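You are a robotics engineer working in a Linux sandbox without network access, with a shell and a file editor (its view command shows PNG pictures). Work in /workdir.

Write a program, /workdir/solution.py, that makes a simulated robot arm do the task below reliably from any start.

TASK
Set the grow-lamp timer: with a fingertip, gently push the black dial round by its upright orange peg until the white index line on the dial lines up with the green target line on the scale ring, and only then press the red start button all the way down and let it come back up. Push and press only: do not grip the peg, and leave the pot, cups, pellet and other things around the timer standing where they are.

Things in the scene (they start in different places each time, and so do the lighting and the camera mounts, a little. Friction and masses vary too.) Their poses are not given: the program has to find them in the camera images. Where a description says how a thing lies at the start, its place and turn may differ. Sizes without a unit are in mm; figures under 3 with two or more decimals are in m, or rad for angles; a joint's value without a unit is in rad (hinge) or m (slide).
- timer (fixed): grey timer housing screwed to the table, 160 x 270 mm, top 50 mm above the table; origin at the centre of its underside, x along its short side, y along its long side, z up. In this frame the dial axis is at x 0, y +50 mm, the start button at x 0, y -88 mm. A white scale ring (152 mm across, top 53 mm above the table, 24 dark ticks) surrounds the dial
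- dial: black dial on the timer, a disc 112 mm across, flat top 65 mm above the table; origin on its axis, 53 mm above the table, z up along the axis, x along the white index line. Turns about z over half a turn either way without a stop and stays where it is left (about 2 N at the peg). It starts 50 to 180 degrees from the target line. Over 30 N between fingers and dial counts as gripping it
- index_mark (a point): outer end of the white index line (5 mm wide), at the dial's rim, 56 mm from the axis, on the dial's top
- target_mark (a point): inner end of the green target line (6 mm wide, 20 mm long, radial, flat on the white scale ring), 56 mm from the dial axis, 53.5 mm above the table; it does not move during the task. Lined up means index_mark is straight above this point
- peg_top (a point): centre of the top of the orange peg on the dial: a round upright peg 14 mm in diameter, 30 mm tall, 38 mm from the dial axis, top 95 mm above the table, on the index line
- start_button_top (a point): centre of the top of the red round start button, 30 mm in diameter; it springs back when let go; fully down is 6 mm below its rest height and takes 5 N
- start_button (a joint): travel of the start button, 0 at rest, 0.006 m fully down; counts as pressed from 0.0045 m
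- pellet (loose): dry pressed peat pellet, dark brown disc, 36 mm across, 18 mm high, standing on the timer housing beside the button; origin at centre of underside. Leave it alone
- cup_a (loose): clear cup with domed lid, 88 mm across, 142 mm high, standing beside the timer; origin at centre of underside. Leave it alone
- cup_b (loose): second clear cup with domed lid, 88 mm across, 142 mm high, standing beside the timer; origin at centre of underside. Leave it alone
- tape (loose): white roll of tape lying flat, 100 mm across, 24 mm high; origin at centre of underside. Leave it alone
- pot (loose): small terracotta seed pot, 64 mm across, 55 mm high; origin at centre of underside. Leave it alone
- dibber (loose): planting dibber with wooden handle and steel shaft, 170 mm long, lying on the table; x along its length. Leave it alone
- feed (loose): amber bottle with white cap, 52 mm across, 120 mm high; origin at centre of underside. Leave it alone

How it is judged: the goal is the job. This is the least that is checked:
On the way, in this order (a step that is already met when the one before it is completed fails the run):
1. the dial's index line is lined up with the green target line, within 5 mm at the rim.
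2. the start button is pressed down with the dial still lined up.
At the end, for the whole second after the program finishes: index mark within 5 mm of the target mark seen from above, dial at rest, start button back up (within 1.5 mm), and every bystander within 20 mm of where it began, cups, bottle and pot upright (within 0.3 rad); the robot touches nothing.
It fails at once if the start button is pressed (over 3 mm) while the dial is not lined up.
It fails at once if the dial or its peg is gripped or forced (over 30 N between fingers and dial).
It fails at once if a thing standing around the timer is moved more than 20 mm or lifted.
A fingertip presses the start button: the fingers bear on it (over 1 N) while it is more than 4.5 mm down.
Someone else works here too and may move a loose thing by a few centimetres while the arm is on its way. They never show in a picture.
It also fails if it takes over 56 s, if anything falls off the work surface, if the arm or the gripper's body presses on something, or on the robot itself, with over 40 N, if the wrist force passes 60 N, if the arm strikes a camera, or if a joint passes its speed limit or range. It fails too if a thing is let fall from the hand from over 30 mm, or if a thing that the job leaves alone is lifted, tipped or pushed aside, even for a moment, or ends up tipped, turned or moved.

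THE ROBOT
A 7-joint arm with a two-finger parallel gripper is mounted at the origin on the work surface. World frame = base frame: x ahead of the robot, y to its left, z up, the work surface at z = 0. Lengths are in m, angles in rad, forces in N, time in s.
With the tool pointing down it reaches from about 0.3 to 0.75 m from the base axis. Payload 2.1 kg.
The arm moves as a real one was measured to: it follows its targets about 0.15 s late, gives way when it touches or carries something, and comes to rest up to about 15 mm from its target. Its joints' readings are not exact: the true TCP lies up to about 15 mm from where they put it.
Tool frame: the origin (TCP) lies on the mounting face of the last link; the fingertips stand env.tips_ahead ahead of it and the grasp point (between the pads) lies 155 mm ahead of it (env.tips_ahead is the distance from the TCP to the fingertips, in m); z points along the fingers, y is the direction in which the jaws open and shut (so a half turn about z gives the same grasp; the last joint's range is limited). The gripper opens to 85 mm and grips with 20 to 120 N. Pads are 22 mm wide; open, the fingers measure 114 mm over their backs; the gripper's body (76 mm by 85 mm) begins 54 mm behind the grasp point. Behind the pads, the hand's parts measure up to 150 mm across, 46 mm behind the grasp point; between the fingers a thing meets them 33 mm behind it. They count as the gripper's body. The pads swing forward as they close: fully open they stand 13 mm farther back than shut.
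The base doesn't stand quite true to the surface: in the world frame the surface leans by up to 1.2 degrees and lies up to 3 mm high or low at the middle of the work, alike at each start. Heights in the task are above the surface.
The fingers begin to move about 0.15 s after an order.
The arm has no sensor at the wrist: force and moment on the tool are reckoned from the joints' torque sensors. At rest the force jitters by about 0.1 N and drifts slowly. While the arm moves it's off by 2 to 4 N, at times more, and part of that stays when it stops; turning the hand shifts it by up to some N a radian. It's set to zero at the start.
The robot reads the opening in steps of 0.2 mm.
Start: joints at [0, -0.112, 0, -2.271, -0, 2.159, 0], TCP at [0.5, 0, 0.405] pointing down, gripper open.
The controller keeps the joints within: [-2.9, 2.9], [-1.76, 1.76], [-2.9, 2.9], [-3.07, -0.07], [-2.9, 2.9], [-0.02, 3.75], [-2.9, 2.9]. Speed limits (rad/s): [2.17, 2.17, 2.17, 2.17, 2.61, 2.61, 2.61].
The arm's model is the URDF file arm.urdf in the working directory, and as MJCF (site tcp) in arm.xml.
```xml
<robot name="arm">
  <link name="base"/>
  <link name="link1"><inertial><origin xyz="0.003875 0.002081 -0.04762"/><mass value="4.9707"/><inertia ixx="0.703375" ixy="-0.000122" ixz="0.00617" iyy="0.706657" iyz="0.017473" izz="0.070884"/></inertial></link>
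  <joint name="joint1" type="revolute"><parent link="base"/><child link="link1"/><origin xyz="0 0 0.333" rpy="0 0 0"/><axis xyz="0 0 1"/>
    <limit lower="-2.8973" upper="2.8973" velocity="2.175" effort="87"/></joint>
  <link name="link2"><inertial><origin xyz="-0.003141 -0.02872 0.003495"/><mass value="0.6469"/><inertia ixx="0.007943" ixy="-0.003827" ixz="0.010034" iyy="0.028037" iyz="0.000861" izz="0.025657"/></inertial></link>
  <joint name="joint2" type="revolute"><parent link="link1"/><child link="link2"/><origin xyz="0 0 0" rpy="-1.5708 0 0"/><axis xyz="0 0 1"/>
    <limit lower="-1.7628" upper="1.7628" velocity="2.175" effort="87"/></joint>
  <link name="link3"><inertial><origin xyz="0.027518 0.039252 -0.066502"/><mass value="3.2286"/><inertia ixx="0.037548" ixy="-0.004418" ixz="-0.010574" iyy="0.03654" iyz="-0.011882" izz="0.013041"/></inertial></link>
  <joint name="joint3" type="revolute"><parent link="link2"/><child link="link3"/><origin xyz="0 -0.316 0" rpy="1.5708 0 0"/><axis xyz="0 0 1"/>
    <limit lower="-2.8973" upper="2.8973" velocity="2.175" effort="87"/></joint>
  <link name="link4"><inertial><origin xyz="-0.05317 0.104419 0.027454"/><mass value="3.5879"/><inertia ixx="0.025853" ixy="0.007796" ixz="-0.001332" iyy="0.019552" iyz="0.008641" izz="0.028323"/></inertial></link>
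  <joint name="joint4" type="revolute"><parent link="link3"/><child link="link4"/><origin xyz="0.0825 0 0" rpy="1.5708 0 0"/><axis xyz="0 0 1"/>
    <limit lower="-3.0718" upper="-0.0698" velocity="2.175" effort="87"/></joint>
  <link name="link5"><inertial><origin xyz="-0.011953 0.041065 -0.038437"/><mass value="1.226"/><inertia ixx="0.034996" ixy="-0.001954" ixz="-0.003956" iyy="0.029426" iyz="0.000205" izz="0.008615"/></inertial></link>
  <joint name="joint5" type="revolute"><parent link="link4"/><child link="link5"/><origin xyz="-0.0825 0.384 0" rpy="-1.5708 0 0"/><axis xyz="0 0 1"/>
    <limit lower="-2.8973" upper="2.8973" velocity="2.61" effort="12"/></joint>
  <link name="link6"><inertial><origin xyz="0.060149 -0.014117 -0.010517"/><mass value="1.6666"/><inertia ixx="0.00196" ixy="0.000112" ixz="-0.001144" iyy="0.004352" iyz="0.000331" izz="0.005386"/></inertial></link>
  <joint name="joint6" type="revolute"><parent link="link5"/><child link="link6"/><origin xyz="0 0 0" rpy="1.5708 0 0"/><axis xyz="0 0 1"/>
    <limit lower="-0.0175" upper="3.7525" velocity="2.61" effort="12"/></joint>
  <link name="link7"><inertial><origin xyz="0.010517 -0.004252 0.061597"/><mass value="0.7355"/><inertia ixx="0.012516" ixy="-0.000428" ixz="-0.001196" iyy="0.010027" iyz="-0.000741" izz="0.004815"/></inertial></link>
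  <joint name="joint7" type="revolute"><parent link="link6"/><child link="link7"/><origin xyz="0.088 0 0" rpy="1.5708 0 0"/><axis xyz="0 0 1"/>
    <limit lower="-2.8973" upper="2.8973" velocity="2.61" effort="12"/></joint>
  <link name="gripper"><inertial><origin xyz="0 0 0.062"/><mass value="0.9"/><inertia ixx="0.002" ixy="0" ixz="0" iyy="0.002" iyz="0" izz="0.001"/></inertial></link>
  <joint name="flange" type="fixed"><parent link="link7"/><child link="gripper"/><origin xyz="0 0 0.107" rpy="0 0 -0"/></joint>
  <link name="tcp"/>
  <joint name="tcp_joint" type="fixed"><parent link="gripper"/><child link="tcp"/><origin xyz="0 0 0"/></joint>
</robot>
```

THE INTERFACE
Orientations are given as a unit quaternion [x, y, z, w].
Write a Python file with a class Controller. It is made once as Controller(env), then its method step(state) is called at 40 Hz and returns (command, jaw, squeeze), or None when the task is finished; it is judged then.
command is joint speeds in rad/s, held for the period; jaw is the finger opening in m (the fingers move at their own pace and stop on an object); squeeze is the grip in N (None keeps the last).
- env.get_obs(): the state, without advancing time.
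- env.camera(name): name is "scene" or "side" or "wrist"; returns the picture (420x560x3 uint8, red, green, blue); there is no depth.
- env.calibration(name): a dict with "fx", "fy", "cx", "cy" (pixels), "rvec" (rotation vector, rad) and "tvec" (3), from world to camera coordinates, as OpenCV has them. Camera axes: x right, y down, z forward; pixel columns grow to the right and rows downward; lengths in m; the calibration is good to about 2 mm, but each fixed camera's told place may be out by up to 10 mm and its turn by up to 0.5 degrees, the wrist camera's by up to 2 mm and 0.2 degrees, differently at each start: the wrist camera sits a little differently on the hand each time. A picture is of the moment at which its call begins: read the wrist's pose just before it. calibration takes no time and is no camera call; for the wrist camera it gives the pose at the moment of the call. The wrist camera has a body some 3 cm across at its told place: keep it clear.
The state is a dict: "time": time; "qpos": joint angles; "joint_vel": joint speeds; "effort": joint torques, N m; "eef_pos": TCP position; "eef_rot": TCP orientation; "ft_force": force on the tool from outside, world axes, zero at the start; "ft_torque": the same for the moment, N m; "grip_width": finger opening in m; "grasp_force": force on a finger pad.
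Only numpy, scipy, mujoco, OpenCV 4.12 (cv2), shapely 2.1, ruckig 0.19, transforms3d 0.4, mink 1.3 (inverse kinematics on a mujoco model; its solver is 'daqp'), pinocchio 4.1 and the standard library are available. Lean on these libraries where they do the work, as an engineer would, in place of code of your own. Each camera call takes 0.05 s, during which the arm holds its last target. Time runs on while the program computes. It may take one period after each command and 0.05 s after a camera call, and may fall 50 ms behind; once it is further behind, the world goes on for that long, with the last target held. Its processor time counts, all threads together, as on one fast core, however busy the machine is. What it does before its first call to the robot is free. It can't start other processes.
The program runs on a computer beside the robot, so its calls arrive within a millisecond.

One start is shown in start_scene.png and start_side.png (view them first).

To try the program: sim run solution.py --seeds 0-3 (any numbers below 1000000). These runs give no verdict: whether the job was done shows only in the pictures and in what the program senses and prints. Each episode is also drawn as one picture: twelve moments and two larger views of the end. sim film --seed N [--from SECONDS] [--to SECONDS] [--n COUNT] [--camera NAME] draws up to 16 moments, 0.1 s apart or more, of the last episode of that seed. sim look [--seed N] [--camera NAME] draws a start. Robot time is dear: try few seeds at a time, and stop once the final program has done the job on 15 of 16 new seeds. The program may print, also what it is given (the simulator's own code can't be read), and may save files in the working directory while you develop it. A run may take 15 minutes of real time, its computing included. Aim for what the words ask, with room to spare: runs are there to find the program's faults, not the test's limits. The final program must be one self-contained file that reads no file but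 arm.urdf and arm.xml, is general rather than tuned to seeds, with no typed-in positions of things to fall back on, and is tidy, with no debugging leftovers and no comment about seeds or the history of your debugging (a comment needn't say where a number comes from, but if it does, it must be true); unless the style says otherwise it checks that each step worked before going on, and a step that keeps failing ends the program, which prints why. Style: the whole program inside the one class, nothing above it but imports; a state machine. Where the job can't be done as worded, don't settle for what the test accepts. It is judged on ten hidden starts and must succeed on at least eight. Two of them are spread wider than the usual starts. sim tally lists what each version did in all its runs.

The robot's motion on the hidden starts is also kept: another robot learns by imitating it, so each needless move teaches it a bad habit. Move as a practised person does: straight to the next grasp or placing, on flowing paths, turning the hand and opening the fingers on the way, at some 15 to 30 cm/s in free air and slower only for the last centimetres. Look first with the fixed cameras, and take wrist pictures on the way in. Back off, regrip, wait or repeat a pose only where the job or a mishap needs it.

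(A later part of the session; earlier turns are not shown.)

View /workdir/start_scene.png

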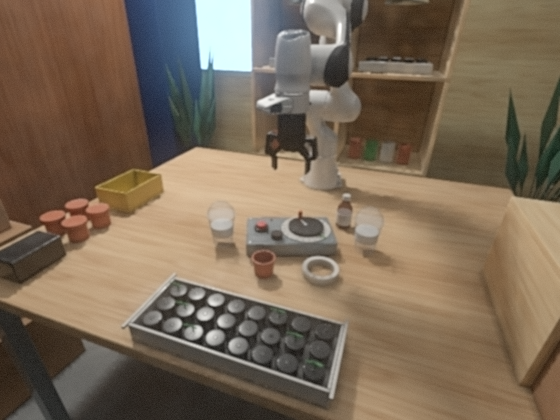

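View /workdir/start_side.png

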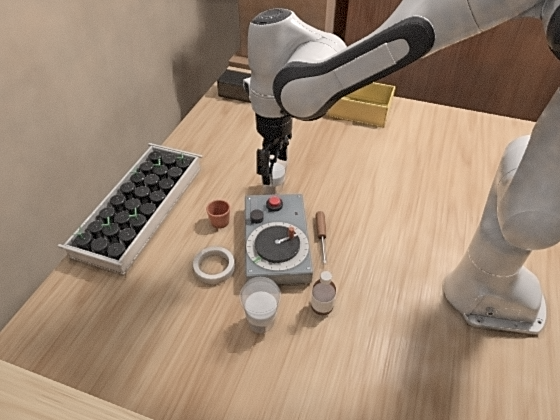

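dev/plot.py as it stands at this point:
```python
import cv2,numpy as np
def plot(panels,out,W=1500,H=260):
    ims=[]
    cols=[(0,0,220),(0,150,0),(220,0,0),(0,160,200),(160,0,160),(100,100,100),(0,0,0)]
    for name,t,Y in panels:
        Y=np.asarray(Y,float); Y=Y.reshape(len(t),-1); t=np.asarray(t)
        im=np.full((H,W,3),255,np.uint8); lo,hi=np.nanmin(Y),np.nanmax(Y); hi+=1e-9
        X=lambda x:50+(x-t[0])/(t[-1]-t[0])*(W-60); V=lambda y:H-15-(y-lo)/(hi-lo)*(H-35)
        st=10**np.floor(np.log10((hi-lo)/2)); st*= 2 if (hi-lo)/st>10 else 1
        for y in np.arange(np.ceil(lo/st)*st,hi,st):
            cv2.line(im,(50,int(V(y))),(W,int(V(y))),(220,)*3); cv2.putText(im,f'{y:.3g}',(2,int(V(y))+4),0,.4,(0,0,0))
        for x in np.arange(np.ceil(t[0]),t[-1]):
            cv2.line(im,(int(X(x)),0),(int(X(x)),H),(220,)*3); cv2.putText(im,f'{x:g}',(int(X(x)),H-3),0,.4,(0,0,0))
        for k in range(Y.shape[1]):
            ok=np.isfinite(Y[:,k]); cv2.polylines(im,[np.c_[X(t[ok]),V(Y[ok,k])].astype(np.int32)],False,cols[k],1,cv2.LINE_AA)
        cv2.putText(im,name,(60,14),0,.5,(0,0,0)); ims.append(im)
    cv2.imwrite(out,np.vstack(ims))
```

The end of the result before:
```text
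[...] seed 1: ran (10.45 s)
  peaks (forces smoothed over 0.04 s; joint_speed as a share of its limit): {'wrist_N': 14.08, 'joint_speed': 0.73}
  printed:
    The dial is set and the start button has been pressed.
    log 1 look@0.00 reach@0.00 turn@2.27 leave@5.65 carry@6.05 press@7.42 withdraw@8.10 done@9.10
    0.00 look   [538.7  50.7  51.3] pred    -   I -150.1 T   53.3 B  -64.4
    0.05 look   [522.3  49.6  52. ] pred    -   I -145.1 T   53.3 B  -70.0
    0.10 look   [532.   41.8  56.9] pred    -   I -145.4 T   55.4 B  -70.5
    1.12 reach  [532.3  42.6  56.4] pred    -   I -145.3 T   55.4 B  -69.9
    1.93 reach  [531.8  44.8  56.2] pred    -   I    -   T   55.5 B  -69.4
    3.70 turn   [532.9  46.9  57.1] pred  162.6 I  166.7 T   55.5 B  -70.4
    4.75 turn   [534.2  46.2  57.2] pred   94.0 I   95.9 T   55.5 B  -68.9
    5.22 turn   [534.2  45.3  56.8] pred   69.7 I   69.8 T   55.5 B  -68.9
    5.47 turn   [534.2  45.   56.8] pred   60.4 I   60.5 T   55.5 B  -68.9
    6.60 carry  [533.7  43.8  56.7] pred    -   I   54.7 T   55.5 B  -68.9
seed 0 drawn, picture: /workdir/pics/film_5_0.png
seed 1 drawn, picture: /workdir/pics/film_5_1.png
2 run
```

```bash
cd /workdir && cat > dev/ar.py <<'E'
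import sys,pickle,numpy as np,cv2
from plot import plot
n=sys.argv[1]; L,R,pics=pickle.load(open(f'dev/runs/{n}.pkl','rb'))
t=np.array([l['st']['time'] for l in L]); tip=np.array([l['tip'] for l in L]); ax=np.array([l['axis'] for l in L]); rel=(tip-ax)*1e3
sp=(tip-np.array([l['spot'] for l in L]))*1e3
plot([('r,z',t,np.clip(np.c_[np.hypot(*rel[:,:2].T),rel[:,2]],0,70)),('tip-button',t,np.clip(np.nan_to_num(sp,nan=15),-15,15)),('F',t,[l['st']['ft_force'] for l in L]),('speed',t[1:],np.linalg.norm(np.diff(tip,axis=0),axis=1)/np.diff(t)),('cmd',t,[l['cmd'] for l in L])],'dev/o.png',H=220)
w=[p[3] for p in pics[2:]]
while len(w)%3: w.append(0*w[0])
cv2.imwrite('dev/o2.png',np.vstack([np.hstack(w[i:i+3]) for i in range(0,len(w),3)])[...,::-1])
E
python dev/ar.py 0
```

View /workdir/dev/o.png

View /workdir/dev/o2.png

View /workdir/pics/film_5_0.png

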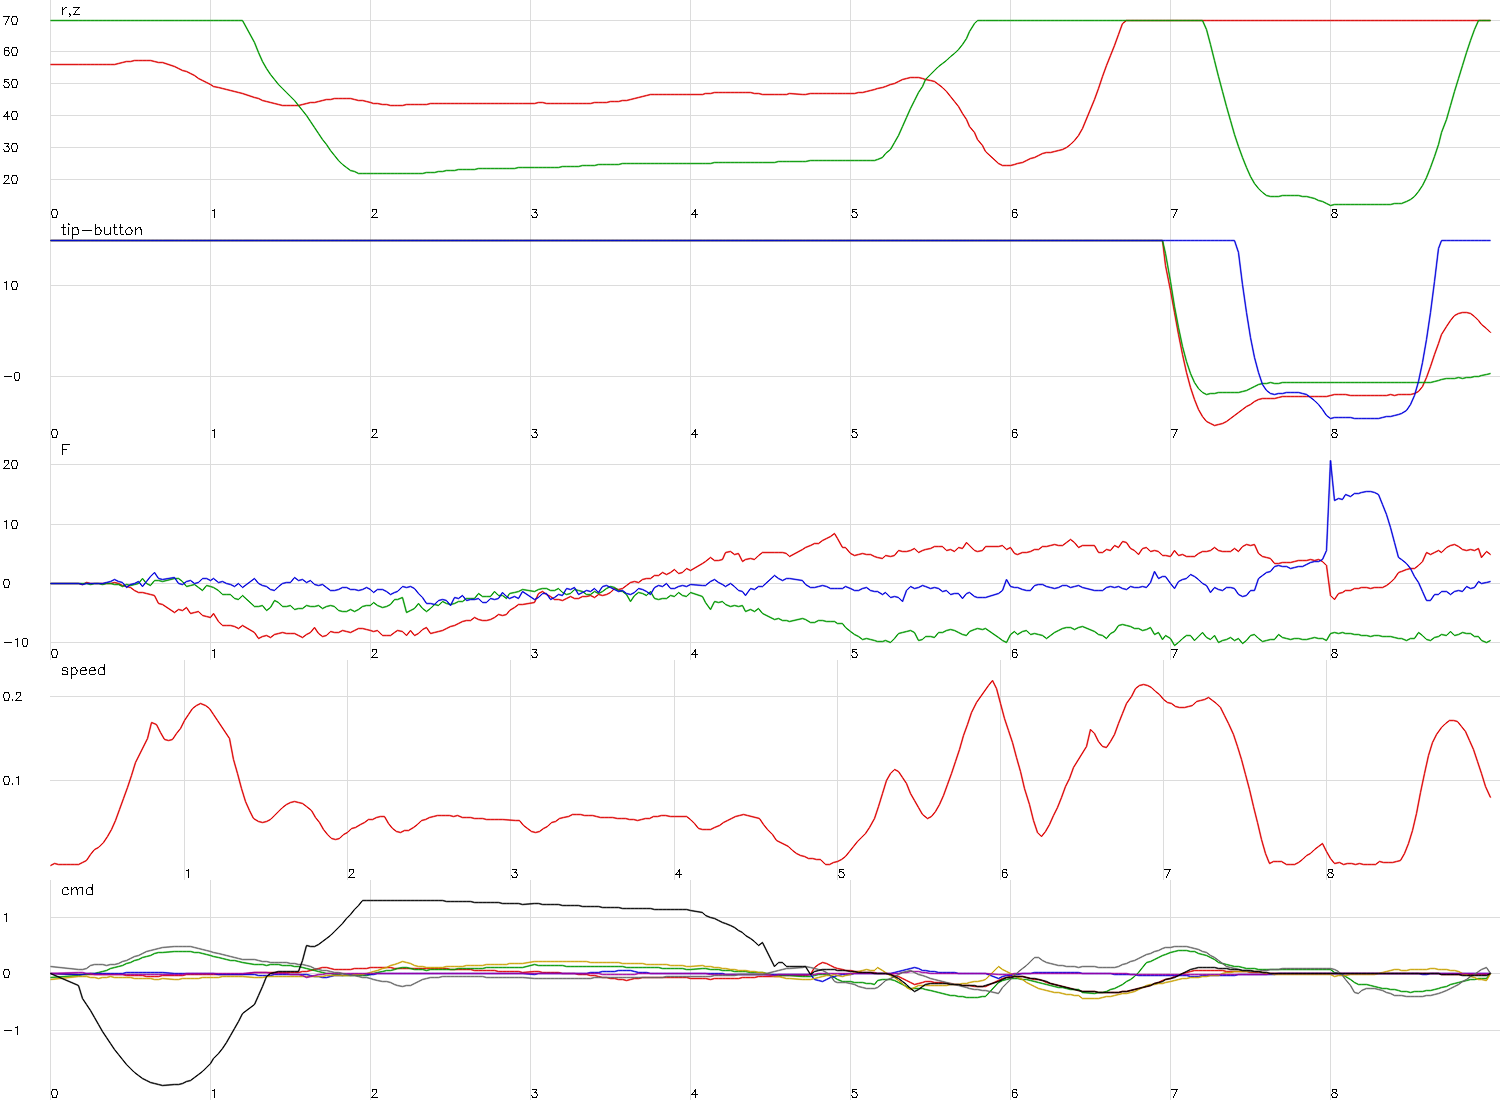

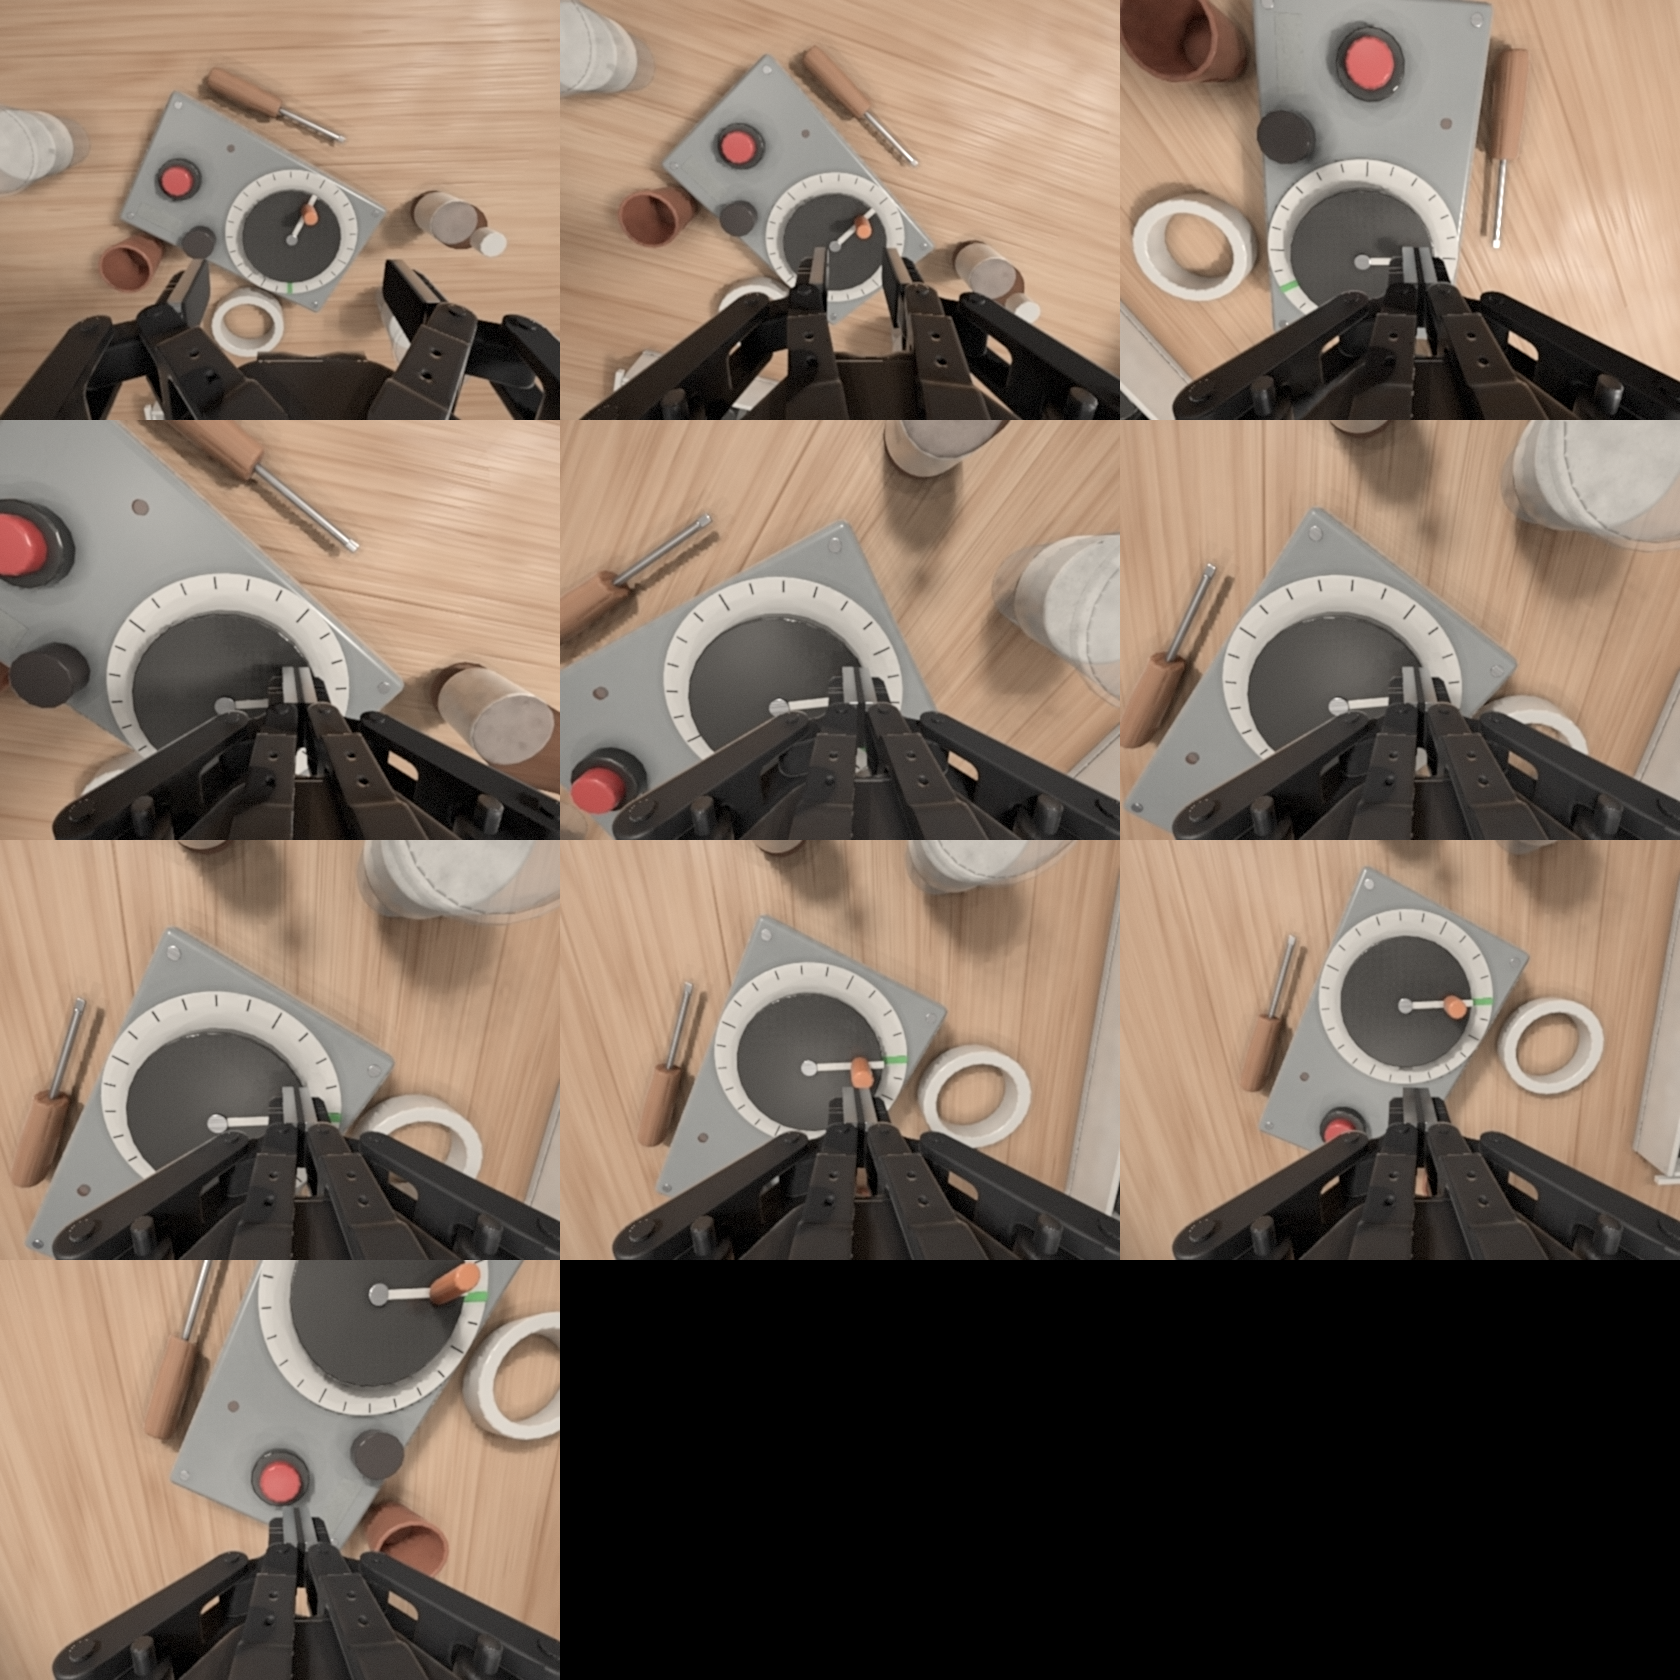

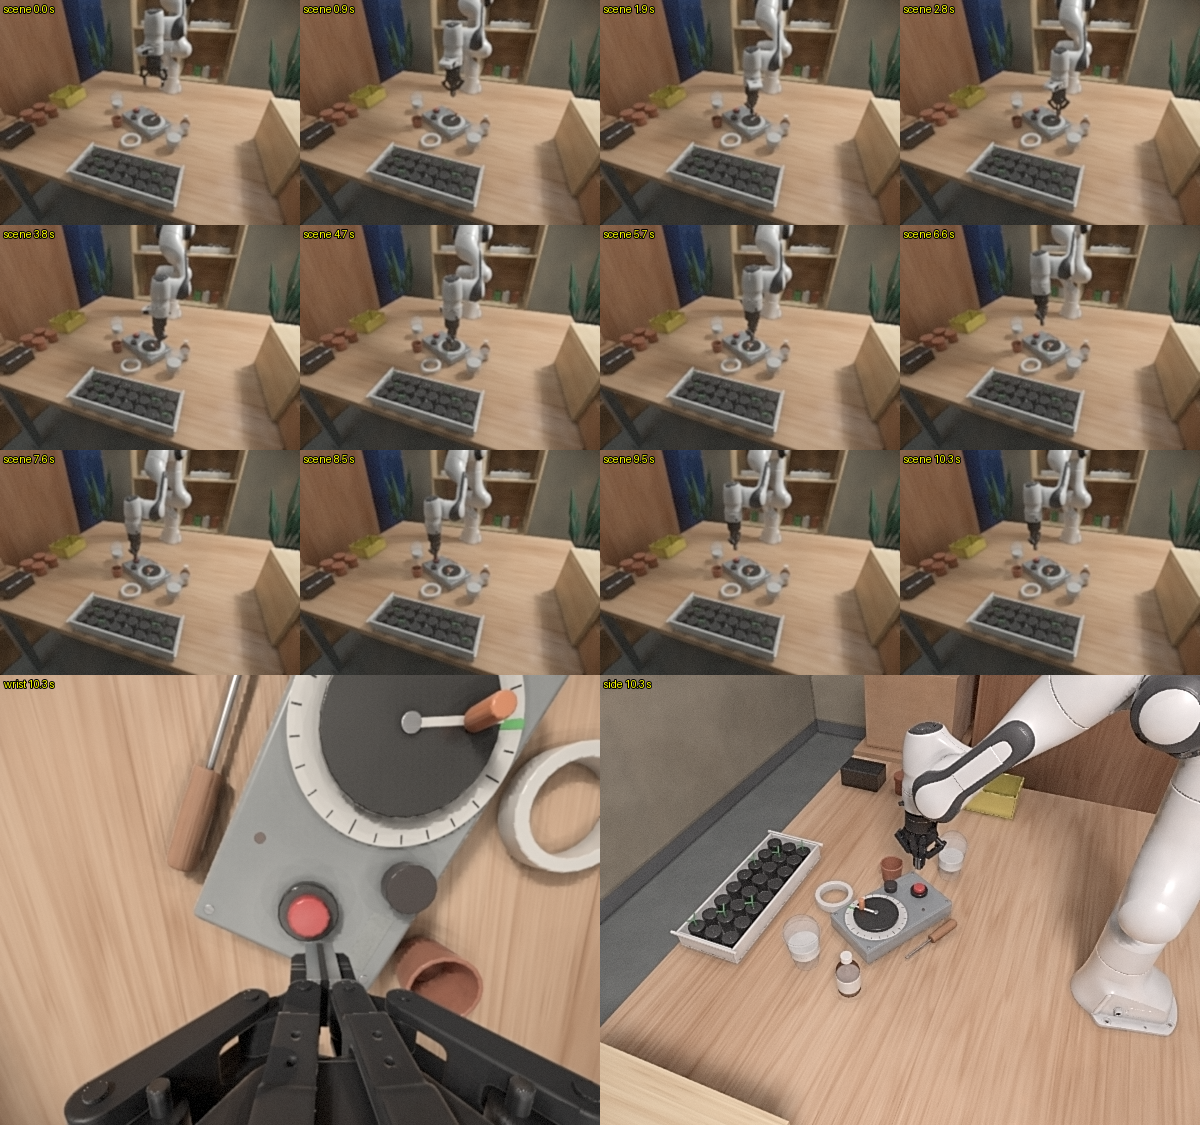

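```bash
cd /workdir && cat > dev/gap.py <<'E'
import sys,pickle,numpy as np
from scipy.spatial.transform import Rotation as Ro
for n in sys.argv[1:]:
    L,R,pics=pickle.load(open(f'dev/runs/{n}.pkl','rb')); print('run',n)
    for r,p in zip(R,pics):
        if r['state']!='turn' or r['index'] is None: continue
        H=Ro.from_quat(p[1]['eef_rot']); peg=r['ring']+[.038*np.cos(r['index']),.038*np.sin(r['index']),.03]
        l=min(L,key=lambda l:abs(l['st']['time']-p[1]['time']))
        print(' peg in tool',(H.inv().apply(peg-r['tip'])*1e3).round(1),'hub',(H.inv().apply(r['ring']-r['tip'])*1e3).round(1),'tilt',np.degrees(H.apply([0,0,1])[:2]).round(1),'trim',(l['trim']*1e3).round(1))
    P=[l for l in L if l['state'] in('press','withdraw')]; l=min(P,key=lambda l:l['tip'][2]); print(' bottom',((l['tip']-l['spot'])*1e3).round(1))
E
python dev/gap.py 0 1; python dev/ar.py 1; python - <<'E'
import pickle,cv2,numpy as np
o=[]
for n in (0,1):
    L,R,pics=pickle.load(open(f'/workdir/dev/runs/{n}.pkl','rb'))
    o.append(np.hstack([cv2.resize(p[3][225:315,200:350],None,fx=3,fy=3,interpolation=cv2.INTER_CUBIC) for p in pics[5:9]]))
cv2.imwrite('/workdir/dev/o2.png',np.vstack(o)[...,::-1])
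E
```

View /workdir/dev/o.png

View /workdir/dev/o2.png

```text
run 0
 peg in tool [18.1  1.1 -6.3] hub [20.8 39.1 23.7] tilt [-0.2 -0. ] trim [3.4 2.4 3.3]
 peg in tool [18.1  5.  -4.2] hub [23.1 42.7 25.8] tilt [-0. -0.] trim [ 3.5 -0.4  2.2]
 peg in tool [18.3  5.1 -3.9] hub [22.1 43.  26. ] tilt [0.2 0. ] trim [ 2.3 -2.1  1.4]
 peg in tool [18.6  5.6 -3.8] hub [20.  43.7 26. ] tilt [0.2 0. ] trim [ 1.7 -2.2  1.2]
 bottom [-2.1 -0.7 -4.7]
run 1
 peg in tool [17.6  1.7 -7.2] hub [21.3 39.8 22.5] tilt [-0.4 -0. ] trim [0.6 2.9 4.3]
 peg in tool [17.6  3.6 -4.5] hub [19.7 41.5 25.5] tilt [-0. -0.] trim [2.5 2.6 2.6]
 peg in tool [17.8  4.6 -4.6] hub [20.2 42.5 25.5] tilt [-0.1 -0. ] trim [2.8 1.6 1.6]
 peg in tool [17.8  5.6 -4.9] hub [19.4 43.5 25.1] tilt [-0. -0.] trim [2.8 0.6 1.4]
 bottom [-0.9  1.3 -5. ]
```

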